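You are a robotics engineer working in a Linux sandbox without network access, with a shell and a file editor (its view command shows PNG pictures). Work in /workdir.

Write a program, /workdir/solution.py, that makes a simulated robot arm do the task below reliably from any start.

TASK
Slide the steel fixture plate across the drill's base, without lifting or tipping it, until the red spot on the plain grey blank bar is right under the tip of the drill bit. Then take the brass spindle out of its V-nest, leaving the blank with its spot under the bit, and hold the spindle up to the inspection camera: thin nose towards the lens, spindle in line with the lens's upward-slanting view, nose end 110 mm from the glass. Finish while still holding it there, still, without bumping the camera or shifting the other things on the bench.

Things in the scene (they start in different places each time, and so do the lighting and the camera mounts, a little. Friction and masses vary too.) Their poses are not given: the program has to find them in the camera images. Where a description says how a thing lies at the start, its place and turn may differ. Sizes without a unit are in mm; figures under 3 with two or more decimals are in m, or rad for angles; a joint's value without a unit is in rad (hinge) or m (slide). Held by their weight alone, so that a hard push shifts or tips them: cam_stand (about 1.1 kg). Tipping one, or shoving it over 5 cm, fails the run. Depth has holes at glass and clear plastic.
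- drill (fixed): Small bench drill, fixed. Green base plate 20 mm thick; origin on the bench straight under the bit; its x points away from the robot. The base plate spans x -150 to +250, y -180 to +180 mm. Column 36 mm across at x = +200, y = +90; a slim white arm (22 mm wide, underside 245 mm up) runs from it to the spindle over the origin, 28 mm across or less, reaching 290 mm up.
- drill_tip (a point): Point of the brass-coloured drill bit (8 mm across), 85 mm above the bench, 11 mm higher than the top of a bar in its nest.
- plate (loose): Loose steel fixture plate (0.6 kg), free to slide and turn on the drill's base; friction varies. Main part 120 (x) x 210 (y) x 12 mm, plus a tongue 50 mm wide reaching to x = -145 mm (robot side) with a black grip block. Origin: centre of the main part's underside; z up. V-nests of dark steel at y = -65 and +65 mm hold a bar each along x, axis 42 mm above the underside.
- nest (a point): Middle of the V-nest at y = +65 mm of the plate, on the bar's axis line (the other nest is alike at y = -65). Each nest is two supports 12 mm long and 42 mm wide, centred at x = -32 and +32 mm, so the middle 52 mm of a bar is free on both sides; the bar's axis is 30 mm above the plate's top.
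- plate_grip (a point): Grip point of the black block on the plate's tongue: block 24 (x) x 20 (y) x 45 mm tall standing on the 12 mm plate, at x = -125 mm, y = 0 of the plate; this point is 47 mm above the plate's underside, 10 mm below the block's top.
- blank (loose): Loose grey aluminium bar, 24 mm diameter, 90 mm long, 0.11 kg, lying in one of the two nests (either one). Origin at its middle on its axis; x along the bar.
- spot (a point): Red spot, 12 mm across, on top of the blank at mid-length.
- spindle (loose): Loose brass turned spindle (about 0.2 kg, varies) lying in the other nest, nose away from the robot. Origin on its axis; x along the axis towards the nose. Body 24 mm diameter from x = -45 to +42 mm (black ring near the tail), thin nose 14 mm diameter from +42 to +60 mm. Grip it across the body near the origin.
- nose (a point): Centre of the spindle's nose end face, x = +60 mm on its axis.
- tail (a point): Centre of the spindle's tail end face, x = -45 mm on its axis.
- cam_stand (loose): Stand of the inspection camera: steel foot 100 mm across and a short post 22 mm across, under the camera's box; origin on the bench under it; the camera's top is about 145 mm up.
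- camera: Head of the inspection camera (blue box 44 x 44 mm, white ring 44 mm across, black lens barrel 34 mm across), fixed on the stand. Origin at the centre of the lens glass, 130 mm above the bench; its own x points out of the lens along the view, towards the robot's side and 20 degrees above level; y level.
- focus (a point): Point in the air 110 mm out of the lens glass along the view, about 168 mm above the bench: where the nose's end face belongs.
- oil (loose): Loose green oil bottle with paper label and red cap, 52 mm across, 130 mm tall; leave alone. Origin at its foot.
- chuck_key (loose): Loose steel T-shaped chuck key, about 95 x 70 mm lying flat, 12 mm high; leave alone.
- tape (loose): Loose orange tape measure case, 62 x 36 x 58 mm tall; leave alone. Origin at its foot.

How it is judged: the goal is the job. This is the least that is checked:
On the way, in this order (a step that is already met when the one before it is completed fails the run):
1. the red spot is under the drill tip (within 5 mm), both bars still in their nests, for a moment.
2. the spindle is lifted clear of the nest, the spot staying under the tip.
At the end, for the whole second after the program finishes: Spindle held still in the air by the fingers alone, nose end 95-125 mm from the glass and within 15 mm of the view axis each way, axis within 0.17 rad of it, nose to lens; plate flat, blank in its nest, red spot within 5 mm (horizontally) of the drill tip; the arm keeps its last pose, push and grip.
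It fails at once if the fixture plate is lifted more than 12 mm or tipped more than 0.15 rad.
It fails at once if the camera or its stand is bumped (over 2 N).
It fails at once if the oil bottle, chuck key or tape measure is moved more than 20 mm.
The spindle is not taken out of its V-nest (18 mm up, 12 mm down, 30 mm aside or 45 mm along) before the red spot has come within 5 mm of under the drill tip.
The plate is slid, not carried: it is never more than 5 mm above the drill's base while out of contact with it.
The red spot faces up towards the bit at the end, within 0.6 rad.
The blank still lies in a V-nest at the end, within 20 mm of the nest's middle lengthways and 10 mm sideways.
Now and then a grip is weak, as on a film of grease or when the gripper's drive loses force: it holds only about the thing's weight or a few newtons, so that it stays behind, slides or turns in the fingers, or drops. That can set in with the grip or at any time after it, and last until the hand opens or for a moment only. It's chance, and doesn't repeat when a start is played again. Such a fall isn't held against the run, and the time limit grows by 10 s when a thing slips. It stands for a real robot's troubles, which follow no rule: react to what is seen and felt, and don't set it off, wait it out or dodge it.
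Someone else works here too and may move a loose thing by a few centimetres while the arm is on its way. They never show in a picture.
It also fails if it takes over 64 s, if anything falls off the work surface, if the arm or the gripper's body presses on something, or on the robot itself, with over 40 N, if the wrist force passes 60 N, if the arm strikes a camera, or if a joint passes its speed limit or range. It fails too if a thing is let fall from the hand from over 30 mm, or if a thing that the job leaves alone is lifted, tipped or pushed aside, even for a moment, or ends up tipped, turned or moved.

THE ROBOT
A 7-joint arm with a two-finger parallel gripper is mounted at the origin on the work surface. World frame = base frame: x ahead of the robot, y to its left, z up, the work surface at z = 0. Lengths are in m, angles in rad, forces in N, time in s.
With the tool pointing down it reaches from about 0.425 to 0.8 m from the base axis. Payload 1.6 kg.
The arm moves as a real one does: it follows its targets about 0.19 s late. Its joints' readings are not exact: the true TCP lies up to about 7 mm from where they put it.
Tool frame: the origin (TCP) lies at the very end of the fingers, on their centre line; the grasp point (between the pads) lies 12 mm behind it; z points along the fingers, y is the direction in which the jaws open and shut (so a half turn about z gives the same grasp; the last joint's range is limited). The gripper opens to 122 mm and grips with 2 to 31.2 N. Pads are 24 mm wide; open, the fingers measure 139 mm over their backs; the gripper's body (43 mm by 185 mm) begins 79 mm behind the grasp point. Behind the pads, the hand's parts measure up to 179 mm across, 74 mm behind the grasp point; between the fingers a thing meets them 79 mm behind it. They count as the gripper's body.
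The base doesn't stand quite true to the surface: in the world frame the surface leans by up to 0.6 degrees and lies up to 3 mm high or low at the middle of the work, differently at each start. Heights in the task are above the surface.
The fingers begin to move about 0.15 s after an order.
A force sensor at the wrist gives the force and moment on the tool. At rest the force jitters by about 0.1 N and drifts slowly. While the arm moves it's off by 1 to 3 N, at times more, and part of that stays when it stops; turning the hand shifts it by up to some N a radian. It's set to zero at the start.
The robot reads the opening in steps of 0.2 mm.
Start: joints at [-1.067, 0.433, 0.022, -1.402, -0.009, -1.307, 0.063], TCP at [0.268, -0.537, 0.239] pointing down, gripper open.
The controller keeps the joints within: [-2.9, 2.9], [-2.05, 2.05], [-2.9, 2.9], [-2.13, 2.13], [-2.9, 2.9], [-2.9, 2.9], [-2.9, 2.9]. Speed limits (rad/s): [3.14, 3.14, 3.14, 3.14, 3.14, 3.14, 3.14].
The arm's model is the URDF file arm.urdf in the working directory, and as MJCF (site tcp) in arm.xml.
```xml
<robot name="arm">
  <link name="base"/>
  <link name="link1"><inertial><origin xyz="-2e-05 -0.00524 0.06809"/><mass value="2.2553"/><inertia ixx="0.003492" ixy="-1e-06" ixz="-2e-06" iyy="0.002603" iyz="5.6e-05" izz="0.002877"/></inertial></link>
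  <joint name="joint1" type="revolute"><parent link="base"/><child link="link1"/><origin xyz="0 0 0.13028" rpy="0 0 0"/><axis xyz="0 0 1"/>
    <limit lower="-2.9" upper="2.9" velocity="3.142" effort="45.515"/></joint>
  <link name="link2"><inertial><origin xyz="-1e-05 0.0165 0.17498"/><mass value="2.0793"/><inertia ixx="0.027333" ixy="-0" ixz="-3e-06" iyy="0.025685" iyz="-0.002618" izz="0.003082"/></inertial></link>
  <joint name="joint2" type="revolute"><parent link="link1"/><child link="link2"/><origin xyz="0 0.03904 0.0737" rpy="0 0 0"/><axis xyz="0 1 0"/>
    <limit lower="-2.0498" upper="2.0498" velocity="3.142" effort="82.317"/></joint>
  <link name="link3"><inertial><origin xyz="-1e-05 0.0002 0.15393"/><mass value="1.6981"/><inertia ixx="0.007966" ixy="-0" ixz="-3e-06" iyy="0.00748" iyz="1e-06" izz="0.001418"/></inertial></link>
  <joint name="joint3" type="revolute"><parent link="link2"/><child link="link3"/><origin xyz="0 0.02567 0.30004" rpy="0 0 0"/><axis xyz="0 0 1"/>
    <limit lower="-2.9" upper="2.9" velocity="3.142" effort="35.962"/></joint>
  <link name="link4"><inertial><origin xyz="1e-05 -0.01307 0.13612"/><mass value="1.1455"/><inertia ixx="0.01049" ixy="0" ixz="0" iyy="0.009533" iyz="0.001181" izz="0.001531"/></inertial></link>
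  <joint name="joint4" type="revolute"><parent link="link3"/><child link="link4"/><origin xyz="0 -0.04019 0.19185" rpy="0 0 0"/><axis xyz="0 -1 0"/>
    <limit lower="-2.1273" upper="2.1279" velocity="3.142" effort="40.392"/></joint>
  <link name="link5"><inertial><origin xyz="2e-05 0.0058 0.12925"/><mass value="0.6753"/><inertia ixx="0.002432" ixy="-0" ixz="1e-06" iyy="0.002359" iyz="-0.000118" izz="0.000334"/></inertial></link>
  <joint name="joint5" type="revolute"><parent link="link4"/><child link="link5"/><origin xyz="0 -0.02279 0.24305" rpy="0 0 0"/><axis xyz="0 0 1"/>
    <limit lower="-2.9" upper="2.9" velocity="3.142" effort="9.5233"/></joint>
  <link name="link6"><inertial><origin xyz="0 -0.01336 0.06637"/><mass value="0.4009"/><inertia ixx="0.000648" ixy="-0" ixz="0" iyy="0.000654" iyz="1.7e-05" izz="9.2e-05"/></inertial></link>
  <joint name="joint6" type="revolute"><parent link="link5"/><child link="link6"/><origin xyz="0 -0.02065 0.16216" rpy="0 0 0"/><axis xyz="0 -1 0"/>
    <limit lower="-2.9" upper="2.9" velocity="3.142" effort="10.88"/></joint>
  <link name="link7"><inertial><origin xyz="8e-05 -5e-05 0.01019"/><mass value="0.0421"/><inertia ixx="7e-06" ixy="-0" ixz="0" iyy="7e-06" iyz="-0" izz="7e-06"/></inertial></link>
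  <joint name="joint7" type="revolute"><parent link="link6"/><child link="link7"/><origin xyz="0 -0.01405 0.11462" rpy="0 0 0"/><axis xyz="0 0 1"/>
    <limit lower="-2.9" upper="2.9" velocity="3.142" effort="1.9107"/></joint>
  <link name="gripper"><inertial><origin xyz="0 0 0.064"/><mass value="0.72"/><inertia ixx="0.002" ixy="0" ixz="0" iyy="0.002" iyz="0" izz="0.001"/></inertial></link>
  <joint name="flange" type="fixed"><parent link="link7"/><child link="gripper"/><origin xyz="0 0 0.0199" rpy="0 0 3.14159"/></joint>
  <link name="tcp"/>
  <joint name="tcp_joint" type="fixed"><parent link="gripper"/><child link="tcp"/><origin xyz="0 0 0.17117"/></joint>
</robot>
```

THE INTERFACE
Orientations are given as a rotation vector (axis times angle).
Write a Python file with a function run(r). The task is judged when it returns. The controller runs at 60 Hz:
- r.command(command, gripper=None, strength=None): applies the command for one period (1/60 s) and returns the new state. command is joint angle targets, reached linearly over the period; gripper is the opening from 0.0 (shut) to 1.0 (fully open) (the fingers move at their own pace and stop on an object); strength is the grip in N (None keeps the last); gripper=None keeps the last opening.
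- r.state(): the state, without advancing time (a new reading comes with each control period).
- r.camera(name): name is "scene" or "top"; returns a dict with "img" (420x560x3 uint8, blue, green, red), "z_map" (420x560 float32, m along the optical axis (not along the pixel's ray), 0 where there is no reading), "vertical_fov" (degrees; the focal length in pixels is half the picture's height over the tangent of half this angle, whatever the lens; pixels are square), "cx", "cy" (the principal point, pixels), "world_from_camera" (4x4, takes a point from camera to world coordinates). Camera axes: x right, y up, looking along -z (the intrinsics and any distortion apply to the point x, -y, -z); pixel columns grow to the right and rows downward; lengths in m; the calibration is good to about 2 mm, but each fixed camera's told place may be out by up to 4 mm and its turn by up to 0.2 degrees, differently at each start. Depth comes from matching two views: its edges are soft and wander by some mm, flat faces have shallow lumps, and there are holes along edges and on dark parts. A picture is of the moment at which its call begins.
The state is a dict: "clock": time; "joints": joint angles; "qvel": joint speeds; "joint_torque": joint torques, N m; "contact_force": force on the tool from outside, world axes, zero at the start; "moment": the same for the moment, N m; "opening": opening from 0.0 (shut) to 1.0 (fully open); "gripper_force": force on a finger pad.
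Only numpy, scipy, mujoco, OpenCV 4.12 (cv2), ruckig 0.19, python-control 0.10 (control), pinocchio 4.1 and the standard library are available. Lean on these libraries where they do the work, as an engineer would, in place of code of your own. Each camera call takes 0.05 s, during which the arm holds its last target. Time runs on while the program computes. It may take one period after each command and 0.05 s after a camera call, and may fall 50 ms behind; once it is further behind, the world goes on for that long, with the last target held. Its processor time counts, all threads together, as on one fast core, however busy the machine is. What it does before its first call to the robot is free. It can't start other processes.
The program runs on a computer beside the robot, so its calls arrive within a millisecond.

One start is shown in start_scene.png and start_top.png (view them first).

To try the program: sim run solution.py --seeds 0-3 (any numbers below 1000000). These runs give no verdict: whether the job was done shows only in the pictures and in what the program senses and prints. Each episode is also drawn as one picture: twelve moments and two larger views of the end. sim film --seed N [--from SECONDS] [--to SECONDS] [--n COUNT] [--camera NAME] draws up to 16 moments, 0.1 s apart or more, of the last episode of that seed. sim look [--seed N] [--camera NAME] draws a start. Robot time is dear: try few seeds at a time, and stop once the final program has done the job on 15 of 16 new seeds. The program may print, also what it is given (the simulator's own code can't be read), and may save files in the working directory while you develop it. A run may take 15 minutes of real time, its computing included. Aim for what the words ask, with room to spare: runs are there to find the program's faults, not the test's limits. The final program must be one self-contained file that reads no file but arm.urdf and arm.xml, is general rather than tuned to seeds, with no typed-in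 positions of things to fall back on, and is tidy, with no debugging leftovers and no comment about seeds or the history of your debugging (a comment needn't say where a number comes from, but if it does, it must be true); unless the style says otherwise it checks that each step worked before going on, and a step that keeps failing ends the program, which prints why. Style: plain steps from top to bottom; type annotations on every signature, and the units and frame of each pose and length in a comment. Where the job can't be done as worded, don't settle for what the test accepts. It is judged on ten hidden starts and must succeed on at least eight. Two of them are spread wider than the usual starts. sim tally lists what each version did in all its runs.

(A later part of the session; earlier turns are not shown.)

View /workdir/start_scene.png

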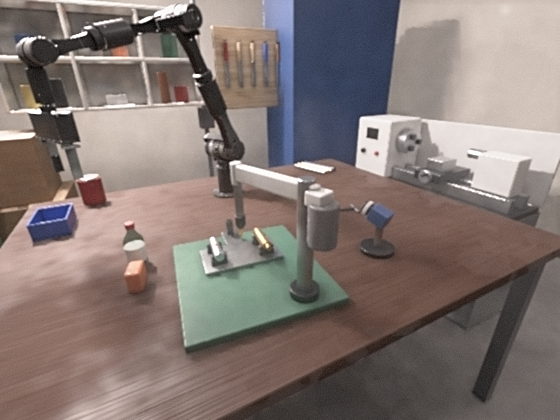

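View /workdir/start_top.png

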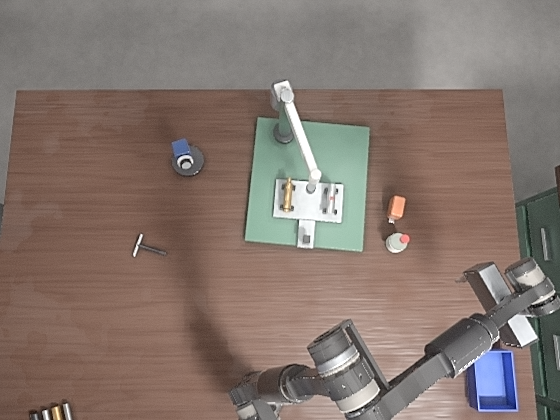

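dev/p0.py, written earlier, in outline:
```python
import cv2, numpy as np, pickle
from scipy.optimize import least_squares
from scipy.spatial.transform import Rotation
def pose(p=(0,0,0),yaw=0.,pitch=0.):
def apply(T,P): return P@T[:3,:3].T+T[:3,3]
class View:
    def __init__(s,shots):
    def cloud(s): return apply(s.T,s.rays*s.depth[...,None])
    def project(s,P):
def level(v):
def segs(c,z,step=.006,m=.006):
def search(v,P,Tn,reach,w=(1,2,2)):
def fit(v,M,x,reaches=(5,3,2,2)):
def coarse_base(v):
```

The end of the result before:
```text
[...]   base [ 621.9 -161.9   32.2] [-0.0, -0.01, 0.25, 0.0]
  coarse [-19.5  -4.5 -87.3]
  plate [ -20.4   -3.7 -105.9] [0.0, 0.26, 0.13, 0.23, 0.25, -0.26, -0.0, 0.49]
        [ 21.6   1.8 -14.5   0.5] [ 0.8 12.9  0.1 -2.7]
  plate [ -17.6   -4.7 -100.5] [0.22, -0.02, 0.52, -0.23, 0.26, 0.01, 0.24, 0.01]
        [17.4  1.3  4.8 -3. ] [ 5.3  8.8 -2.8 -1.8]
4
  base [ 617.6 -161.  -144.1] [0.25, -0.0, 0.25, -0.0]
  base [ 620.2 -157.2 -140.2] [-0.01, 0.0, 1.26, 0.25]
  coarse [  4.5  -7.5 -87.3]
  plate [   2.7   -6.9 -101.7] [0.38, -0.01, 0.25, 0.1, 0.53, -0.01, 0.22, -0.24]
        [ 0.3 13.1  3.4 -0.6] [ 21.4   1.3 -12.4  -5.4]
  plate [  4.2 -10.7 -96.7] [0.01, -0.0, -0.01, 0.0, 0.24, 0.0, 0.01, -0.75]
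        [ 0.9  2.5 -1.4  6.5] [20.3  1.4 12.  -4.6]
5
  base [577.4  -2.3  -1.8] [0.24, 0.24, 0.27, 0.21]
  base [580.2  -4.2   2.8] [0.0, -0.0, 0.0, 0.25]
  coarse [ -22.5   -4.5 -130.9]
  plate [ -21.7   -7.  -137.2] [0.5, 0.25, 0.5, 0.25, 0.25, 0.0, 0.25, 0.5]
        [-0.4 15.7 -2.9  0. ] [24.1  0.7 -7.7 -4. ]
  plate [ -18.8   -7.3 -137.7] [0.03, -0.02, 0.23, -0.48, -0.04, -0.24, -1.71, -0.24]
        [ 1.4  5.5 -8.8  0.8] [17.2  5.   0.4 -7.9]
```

```bash
cd /workdir/dev; cat > o0.py <<'E'
from p0 import *
import matplotlib; matplotlib.use('Agg'); import matplotlib.pyplot as plt
fig,A=plt.subplots(2,3,figsize=(21,14))
for k,i in enumerate((0,3,4)):
    d=pickle.load(open(f's{i}.pkl','rb'));vs=[View(d[n]) for n in('top','scene')]
    for v in vs: level(v)
    x0=coarse_base(vs[0])
    for v in vs:
        x,r=fit(v,BASE,x0);v.T=np.linalg.inv(pose([x[0],x[1],0],x[2]))@v.T
    x,r=fit(vs[0],PL,coarse_plate(vs,np.eye(4)),(3,2,2));T=pose([x[0],x[1],0],x[2])
    for a,v in zip(A[:,k],vs):
        a.imshow(v.bgr[...,::-1]/255)
        for P in(apply(T,PL[0]),apply(T,PL[0])-[0,0,.012],BASE[0],np.array([[0,0,z] for z in(.085,.1,.12,.15,.2,.245,.29)]),apply(T,np.array([[x,y,.074] for y in(-.065,.065) for x in(-.045,0,.045)]))):
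            a.plot(*v.project(P)[0].T,'.',ms=3)
        u,w=v.project(np.array([-.02,0,.06]))[0];a.set_xlim(u-50,u+50);a.set_ylim(w+50,w-50)
plt.tight_layout();plt.savefig('a.png',dpi=95)
E
python o0.py
```

View /workdir/dev/a.png

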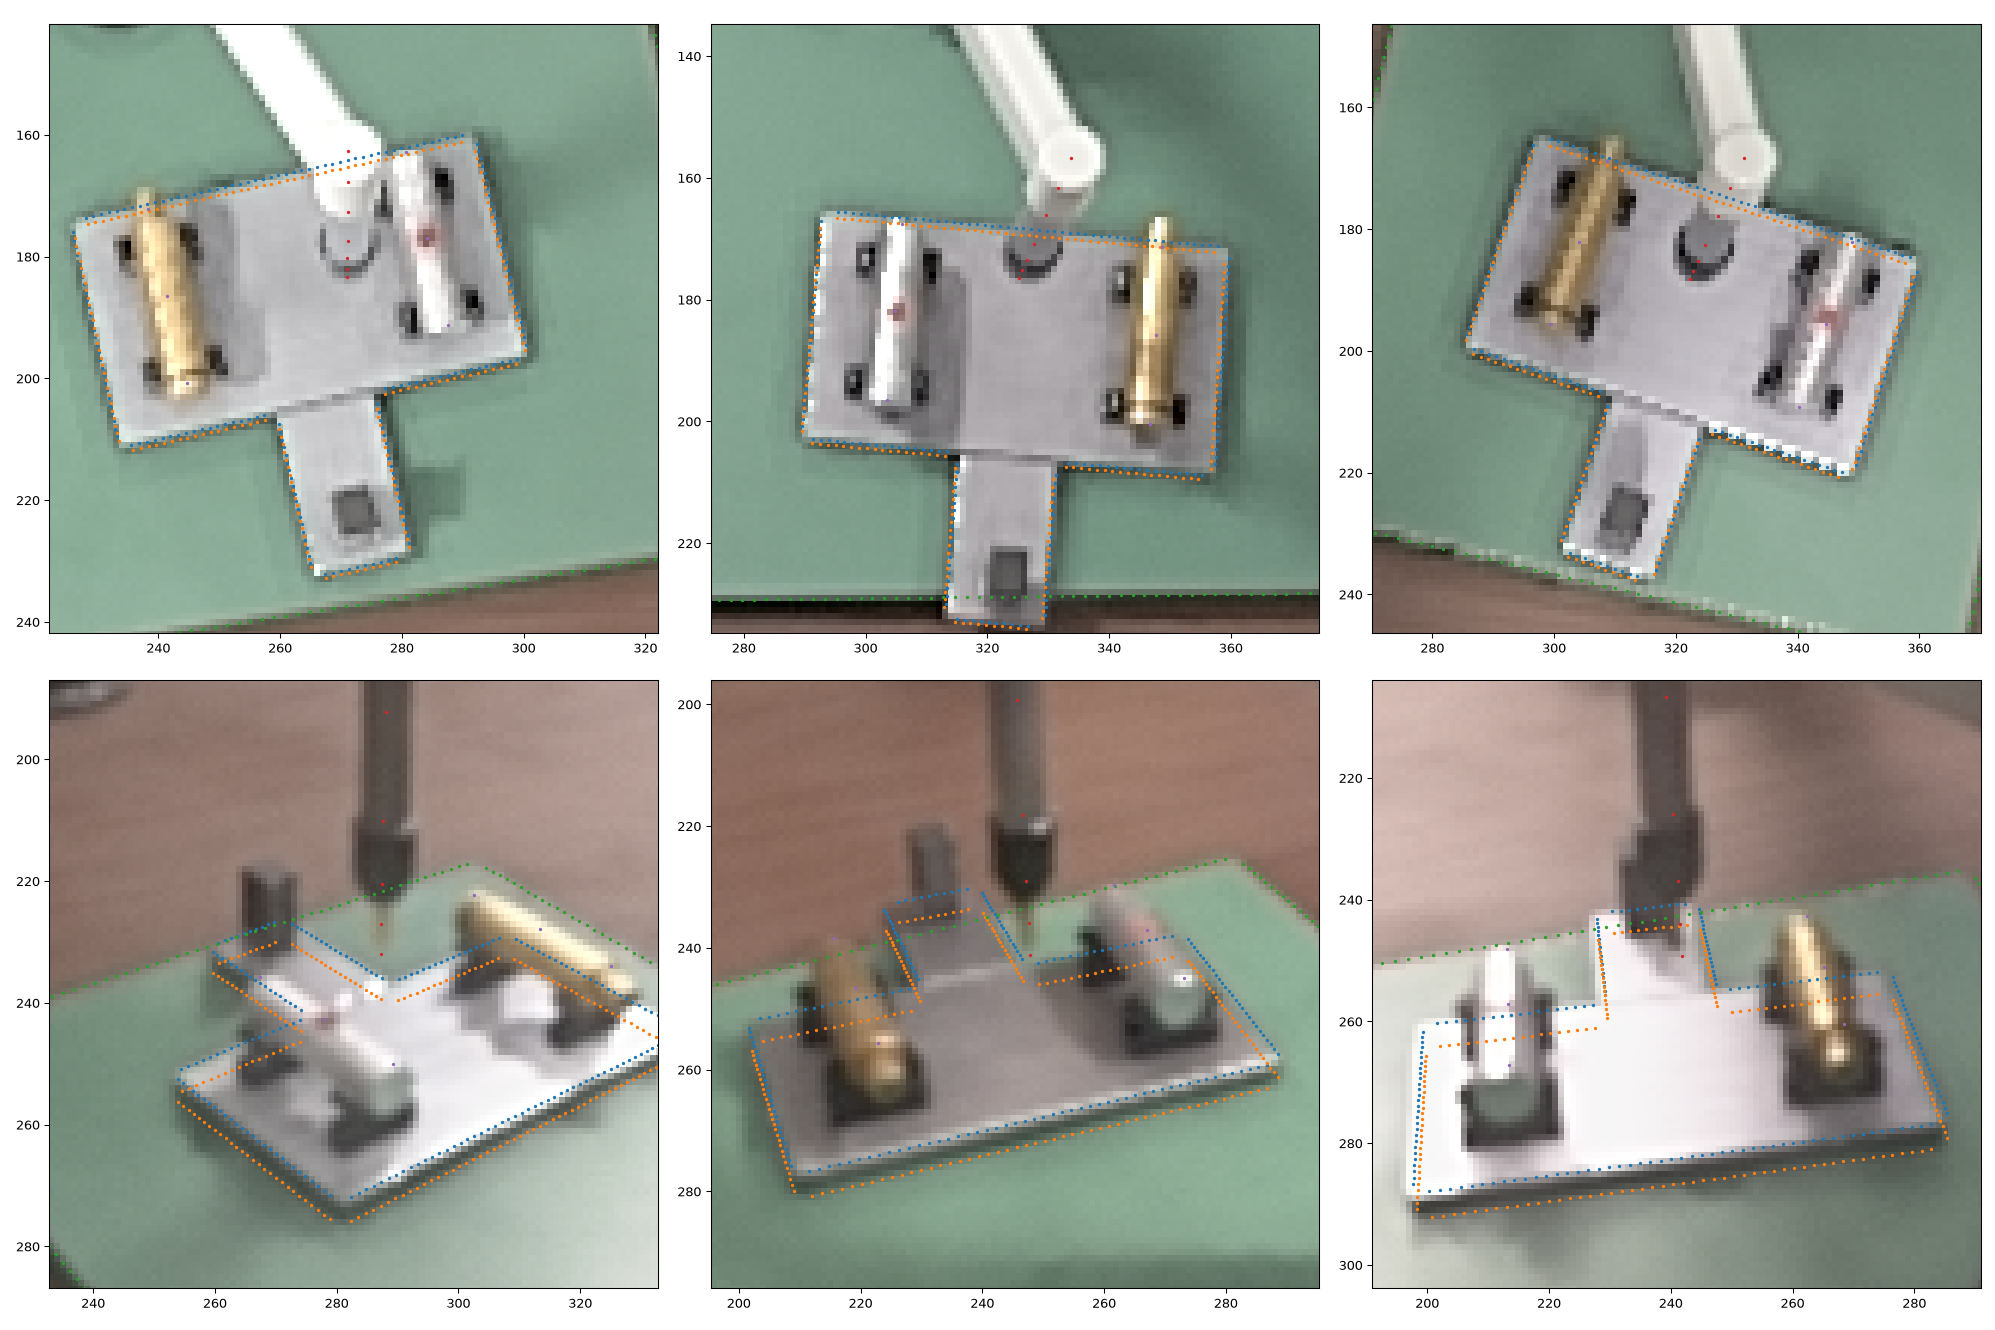

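```bash
cd /workdir/dev; cat > o1.py <<'E'
from p0 import *
import sys
import matplotlib; matplotlib.use('Agg'); import matplotlib.pyplot as plt
np.set_printoptions(precision=1,suppress=True)
def circ(x,r,a0=0,a1=360,n=28):
    a=np.radians(np.linspace(a0,a1,n));return np.c_[np.full(n,x),r*np.sin(a),r*np.cos(a)],np.c_[0*a,np.cos(a),-np.sin(a)]
def model(x,D):
    b0,b1,r0,rg,fx,fz,h=D
    T=pose([x[0],x[1],.13],x[2],-np.radians(20))
    P,Tn,I=segs([(b1,-h),(b0,-h),(b0,h),(b1,h)],h,.003,.004) if 0 else segs([(0,-.022),(.056,-.022),(.056,.022),(0,.022)],.022,.003,.004)
    P=P*[(b0-b1)/.056,h/.022,h/.022]+[b1,0,0]
    parts=[(P,Tn),circ(0,rg),circ(r0,.022,50,130,8),circ(r0,.022,-130,-50,8)]
    P=apply(T,np.vstack([p[0] for p in parts]));Tn=np.vstack([p[1] for p in parts])@T[:3,:3].T
    a=np.linspace(0,6.2,50);F=pose([x[0],x[1],0],x[2])
    return np.vstack([P,apply(F,np.c_[fx+.05*np.cos(a),.05*np.sin(a),0*a+fz])]),np.vstack([Tn,np.c_[-np.sin(a),np.cos(a),0*a]@F[:3,:3].T])
V=[];X=[]
for i in range(6):
    d=pickle.load(open(f's{i}.pkl','rb'));vs=[View(d[n]) for n in('top','scene')]
    for v in vs: level(v)
    x0=coarse_base(vs[0])
    for v in vs:
        x,r=fit(v,BASE,x0);v.T=np.linalg.inv(pose([x[0],x[1],0],x[2]))@v.T
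    v=vs[0];P=v.cloud();m=(P[...,2]>.09)&(P[...,2]<.17)&(P[...,1]>.22)&(abs(P[...,0])<.3)
    blue=m&(v.lab[...,2]<-15);b=P[blue].mean(0);w=P[m&(v.lab[...,0]>80)&(abs(v.lab[...,2])<10)].mean(0)
    Q=P[m][:,:2];e=np.linalg.eigh(np.cov(Q.T))[1][:,1];e*=-np.sign(e[0]);yaw=np.arctan2(e[1],e[0])%(2*np.pi)
    print(b*1e3,w*1e3,np.degrees(yaw))
    V.append(vs);X.append([*(b[:2]+.06*e),yaw])
X=np.array(X);D=np.array([-.026,-.082,-.008,.014,-.05,.01,.022])
for it in range(int(sys.argv[1])):
    S=[search(vs[0],*model(x,D),3 if it<4 else 1.5,(1,1,1)) for vs,x in zip(V,X)]
    def f(p):
        D=p[:7].copy();D[5]=.01
        return np.concatenate([((vs[0].project(model(x,D)[0])[0]-e)*n).sum(1)[ok] for vs,x,(e,n,ok) in zip(V,p[7:].reshape(-1,3),S)]+[(p[:7]-D0)*(3e4 if it<3 else 50)])
    D0=D.copy();p=least_squares(f,np.r_[D,X.ravel()],loss='cauchy' ,f_scale=.5,x_scale='jac').x;D=p[:7];X=p[7:].reshape(-1,3)
print(D*1e3,X*[1e3,1e3,57.3])
fig,A=plt.subplots(3,4,figsize=(20,15));A=A.ravel()
for i,(vs,x) in enumerate(zip(V,X)):
    for a,v in zip(A[2*i:],vs):
        a.imshow(v.bgr[...,::-1]/255,interpolation='bicubic');P=model(x,D)[0];a.plot(*v.project(P)[0].T,'r.',ms=3)
        u,w=v.project(np.array([x[0]+.04,x[1],.09]))[0];a.set_xlim(u-27,u+27);a.set_ylim(w+27,w-27)
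plt.tight_layout();plt.savefig('a.png',dpi=95)
E
python o1.py 10
```

View /workdir/dev/a.png

```text
[117.1 370.4 130.4] [ 81.6 369.9 137. ] 190.68142356581328
[114.5 371.8 130.2] [ 79.6 366.7 137.5] 193.26896842436477
[ 65.1 363.1 129.7] [ 33.3 353.5 136.6] 205.48098457933153
[ 55.4 523.7 129.4] [ 24.1 511.6 137.1] 207.24622025638814
[  1.7 430.5 130.8] [-31.7 420.5 132.9] 202.05538827996168
[ 82.1 340.8 128.4] [ 50.  327.4 134.9] 208.9141128455116
[-19.7 -81.  -11.   14.3 -57.   10.   20.9] [[ 63.5 368.6 185.7]
 [ 61.7 361.8 192.8]
 [ 13.1 344.6 201.2]
 [  5.7 500.6 206.7]
 [-48.8 415.8 199.6]
 [ 33.  318.4 205.8]]
```

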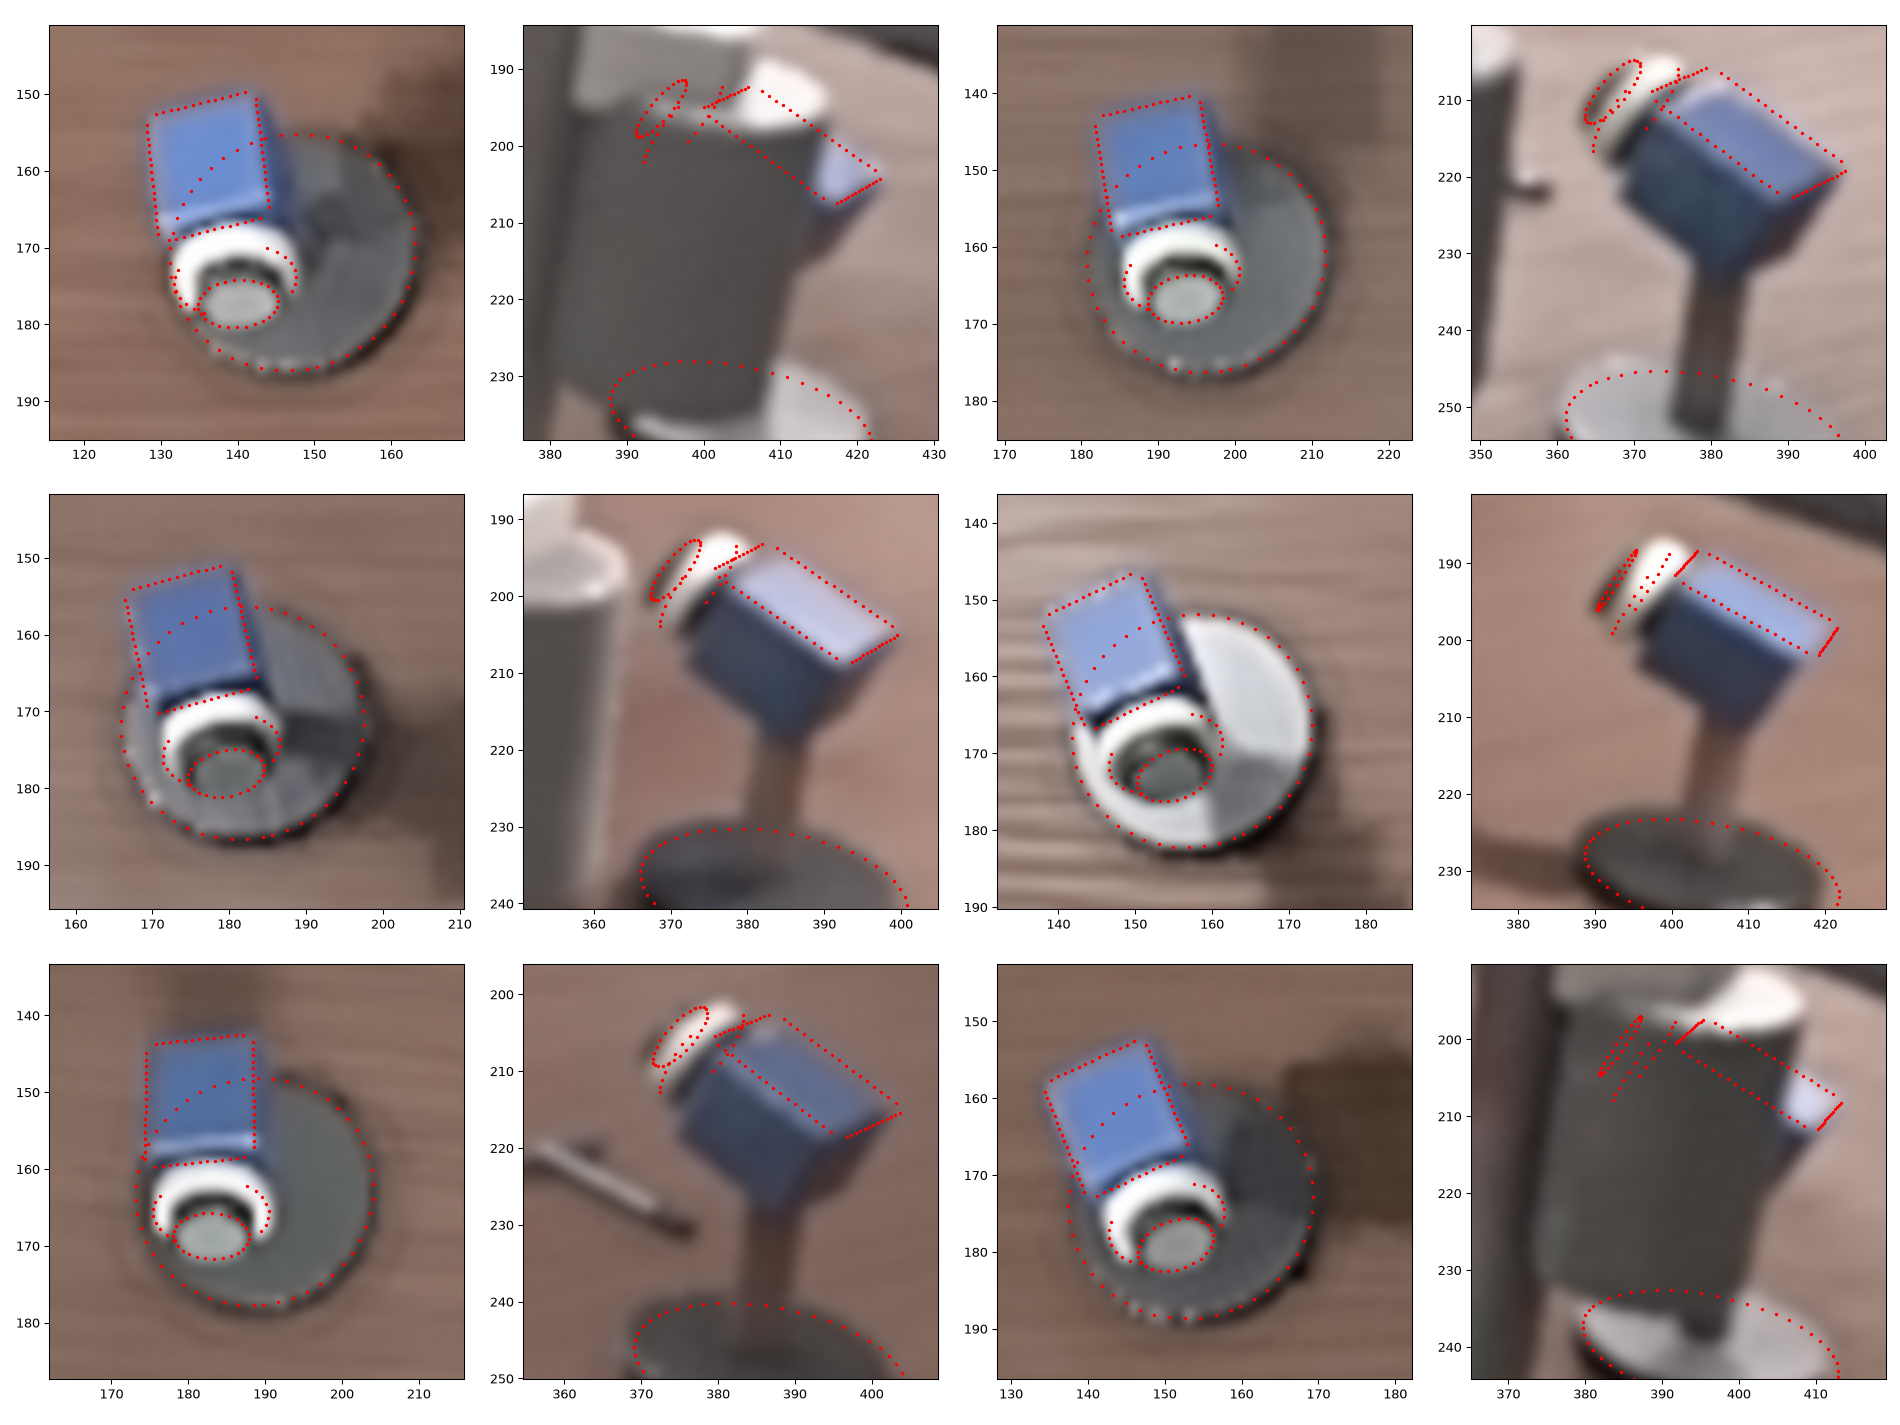

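```bash
cd /workdir/dev; cat > o2.py <<'E'
from p0 import *
import sys,time
import matplotlib; matplotlib.use('Agg'); import matplotlib.pyplot as plt
np.set_printoptions(precision=1,suppress=True)
A_=np.linspace(0,2*np.pi,24,endpoint=False)
def disc(x,r): return np.c_[0*A_+x,r*np.sin(A_),r*np.cos(A_)]
def shapes(x,D):
    b0,b1,r0,r1,rg,fx,fz,l0,h=D
    T=pose([x[0],x[1],.13],x[2],-np.radians(20));F=pose([x[0],x[1],0],x[2])
    box=np.array([[a,b,c] for a in(b0,b1) for b in(-h,h) for c in(-h,h)])
    foot=np.c_[fx+.05*np.cos(A_),.05*np.sin(A_),0*A_]
    S=[apply(F,np.r_[foot,foot+[0,0,fz]]),apply(F,foot+[0,0,fz])]
    S+=[apply(T,p) for p in(box,box[:4],box[1::2],np.r_[disc(b0,.017),disc(r1,.017)],np.r_[disc(r0,.022),disc(r1,.022)],disc(r0,.022),np.r_[disc(r0,.017),disc(l0,.017)],disc(0,rg))]
    return S
def resid(v,S,o,N=48,ss=6,show=False):
    K=len(S)+1;lab=np.zeros((N*ss,N*ss),np.uint8)
    for k,P in enumerate(S):
        uv=(v.project(P)[0]-o+.5)*ss-.5
        cv2.fillConvexPoly(lab,cv2.convexHull((uv*16).round().astype(np.int32)),k+1,shift=4)
    C=np.bincount((PIX*K+lab).ravel(),minlength=N*N*K).reshape(N,N,K).astype(np.float32)/ss**2
    C=cv2.GaussianBlur(C,(5,5),.55).reshape(-1,K)
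    Y=v.bgr[o[1]:o[1]+N,o[0]:o[0]+N].reshape(-1,3)
    col=np.linalg.solve(C.T@C+1e-3*np.eye(K),C.T@Y)
    return (C@col).reshape(N,N,3) if show else (C@col-Y).ravel().astype(float)
i_=np.arange(288)//6;PIX=i_[:,None]*48+i_[None]
V=[]
for i in range(6):
    d=pickle.load(open(f's{i}.pkl','rb'));vs=[View(d[n]) for n in('top','scene')]
    for v in vs: level(v)
    x0=coarse_base(vs[0])
    for v in vs:
        x,r=fit(v,BASE,x0);v.T=np.linalg.inv(pose([x[0],x[1],0],x[2]))@v.T
    V.append(vs)
X=np.array([[63.5,368.6,185.7],[61.7,361.8,192.8],[13.1,344.6,201.2],[5.7,500.6,206.7],[-48.8,415.8,199.6],[33.,318.4,205.8]])/[1e3,1e3,57.3]
D=np.array([-.026,-.082,-.008,-.018,.014,-.055,.01,-.001,.022])
O=[vs[0].project(np.array([x[0]+.045,x[1]+.015,.09]))[0].astype(int)-24 for vs,x in zip(V,X)]
def f(p): return np.concatenate([resid(vs[0],shapes(x,p[:9]),o) for vs,x,o in zip(V,p[9:].reshape(-1,3),O)])
p=np.r_[D,X.ravel()];h=np.r_[[.0007]*9,[.0007,.0007,.015]*6]
for it in range(14):
    r=f(p);J=np.array([(f(p+e)-f(p-e))/2 for e in np.diag(h)]).T;w=1/np.sqrt(1+(r/25)**2)
    p=p-h*np.linalg.solve((J.T*w)@J+200*np.eye(len(p)),J.T@(w*r))
    if it%3==1:print(r.std(),p[:9]*1e3)
D=p[:9];X=p[9:].reshape(-1,3);print(X*[1e3,1e3,57.3])
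fig,A=plt.subplots(3,6,figsize=(21,11))
for i,(vs,x,o) in enumerate(zip(V,X,O)):
    A[0,i].imshow(vs[0].bgr[o[1]:o[1]+48,o[0]:o[0]+48,::-1]/255);A[1,i].imshow(np.clip(resid(vs[0],shapes(x,D),o,show=True)[...,::-1]/255,0,1))
    a=A[2,i];v=vs[1];a.imshow(v.bgr[...,::-1]/255,interpolation='bicubic');P=np.vstack(shapes(x,D));a.plot(*v.project(P)[0].T,'r.',ms=2)
    u,w=v.project(np.array([x[0]+.04,x[1],.09]))[0];a.set_xlim(u-27,u+27);a.set_ylim(w+27,w-27)
plt.tight_layout();plt.savefig('a.png',dpi=95)
E
time python o2.py
```

View /workdir/dev/a.png

```text
19.565787155916407 [-24.9 -81.6  -8.3 -19.3  14.2 -54.6  12.7  -1.3  20.8]
19.21099320794235 [-24.9 -81.   -8.5 -19.8  14.  -53.8  16.4  -1.6  20.7]
19.093784882351983 [-25.2 -80.9  -8.5 -19.9  14.  -52.9  20.6  -1.6  20.6]
19.068912491727723 [-25.4 -80.9  -8.6 -20.   14.  -53.   21.   -1.5  20.5]
19.059493947818876 [-25.5 -81.   -8.7 -20.1  14.  -52.8  22.   -1.6  20.5]
[[ 63.4 367.7 186.6]
 [ 61.5 361.2 192.7]
 [ 14.3 343.7 201.1]
 [  4.9 502.4 203.7]
 [-48.9 415.1 199.3]
 [ 33.1 317.8 205.6]]

real	0m6.495s
user	0m11.049s
sys	0m0.260s
```

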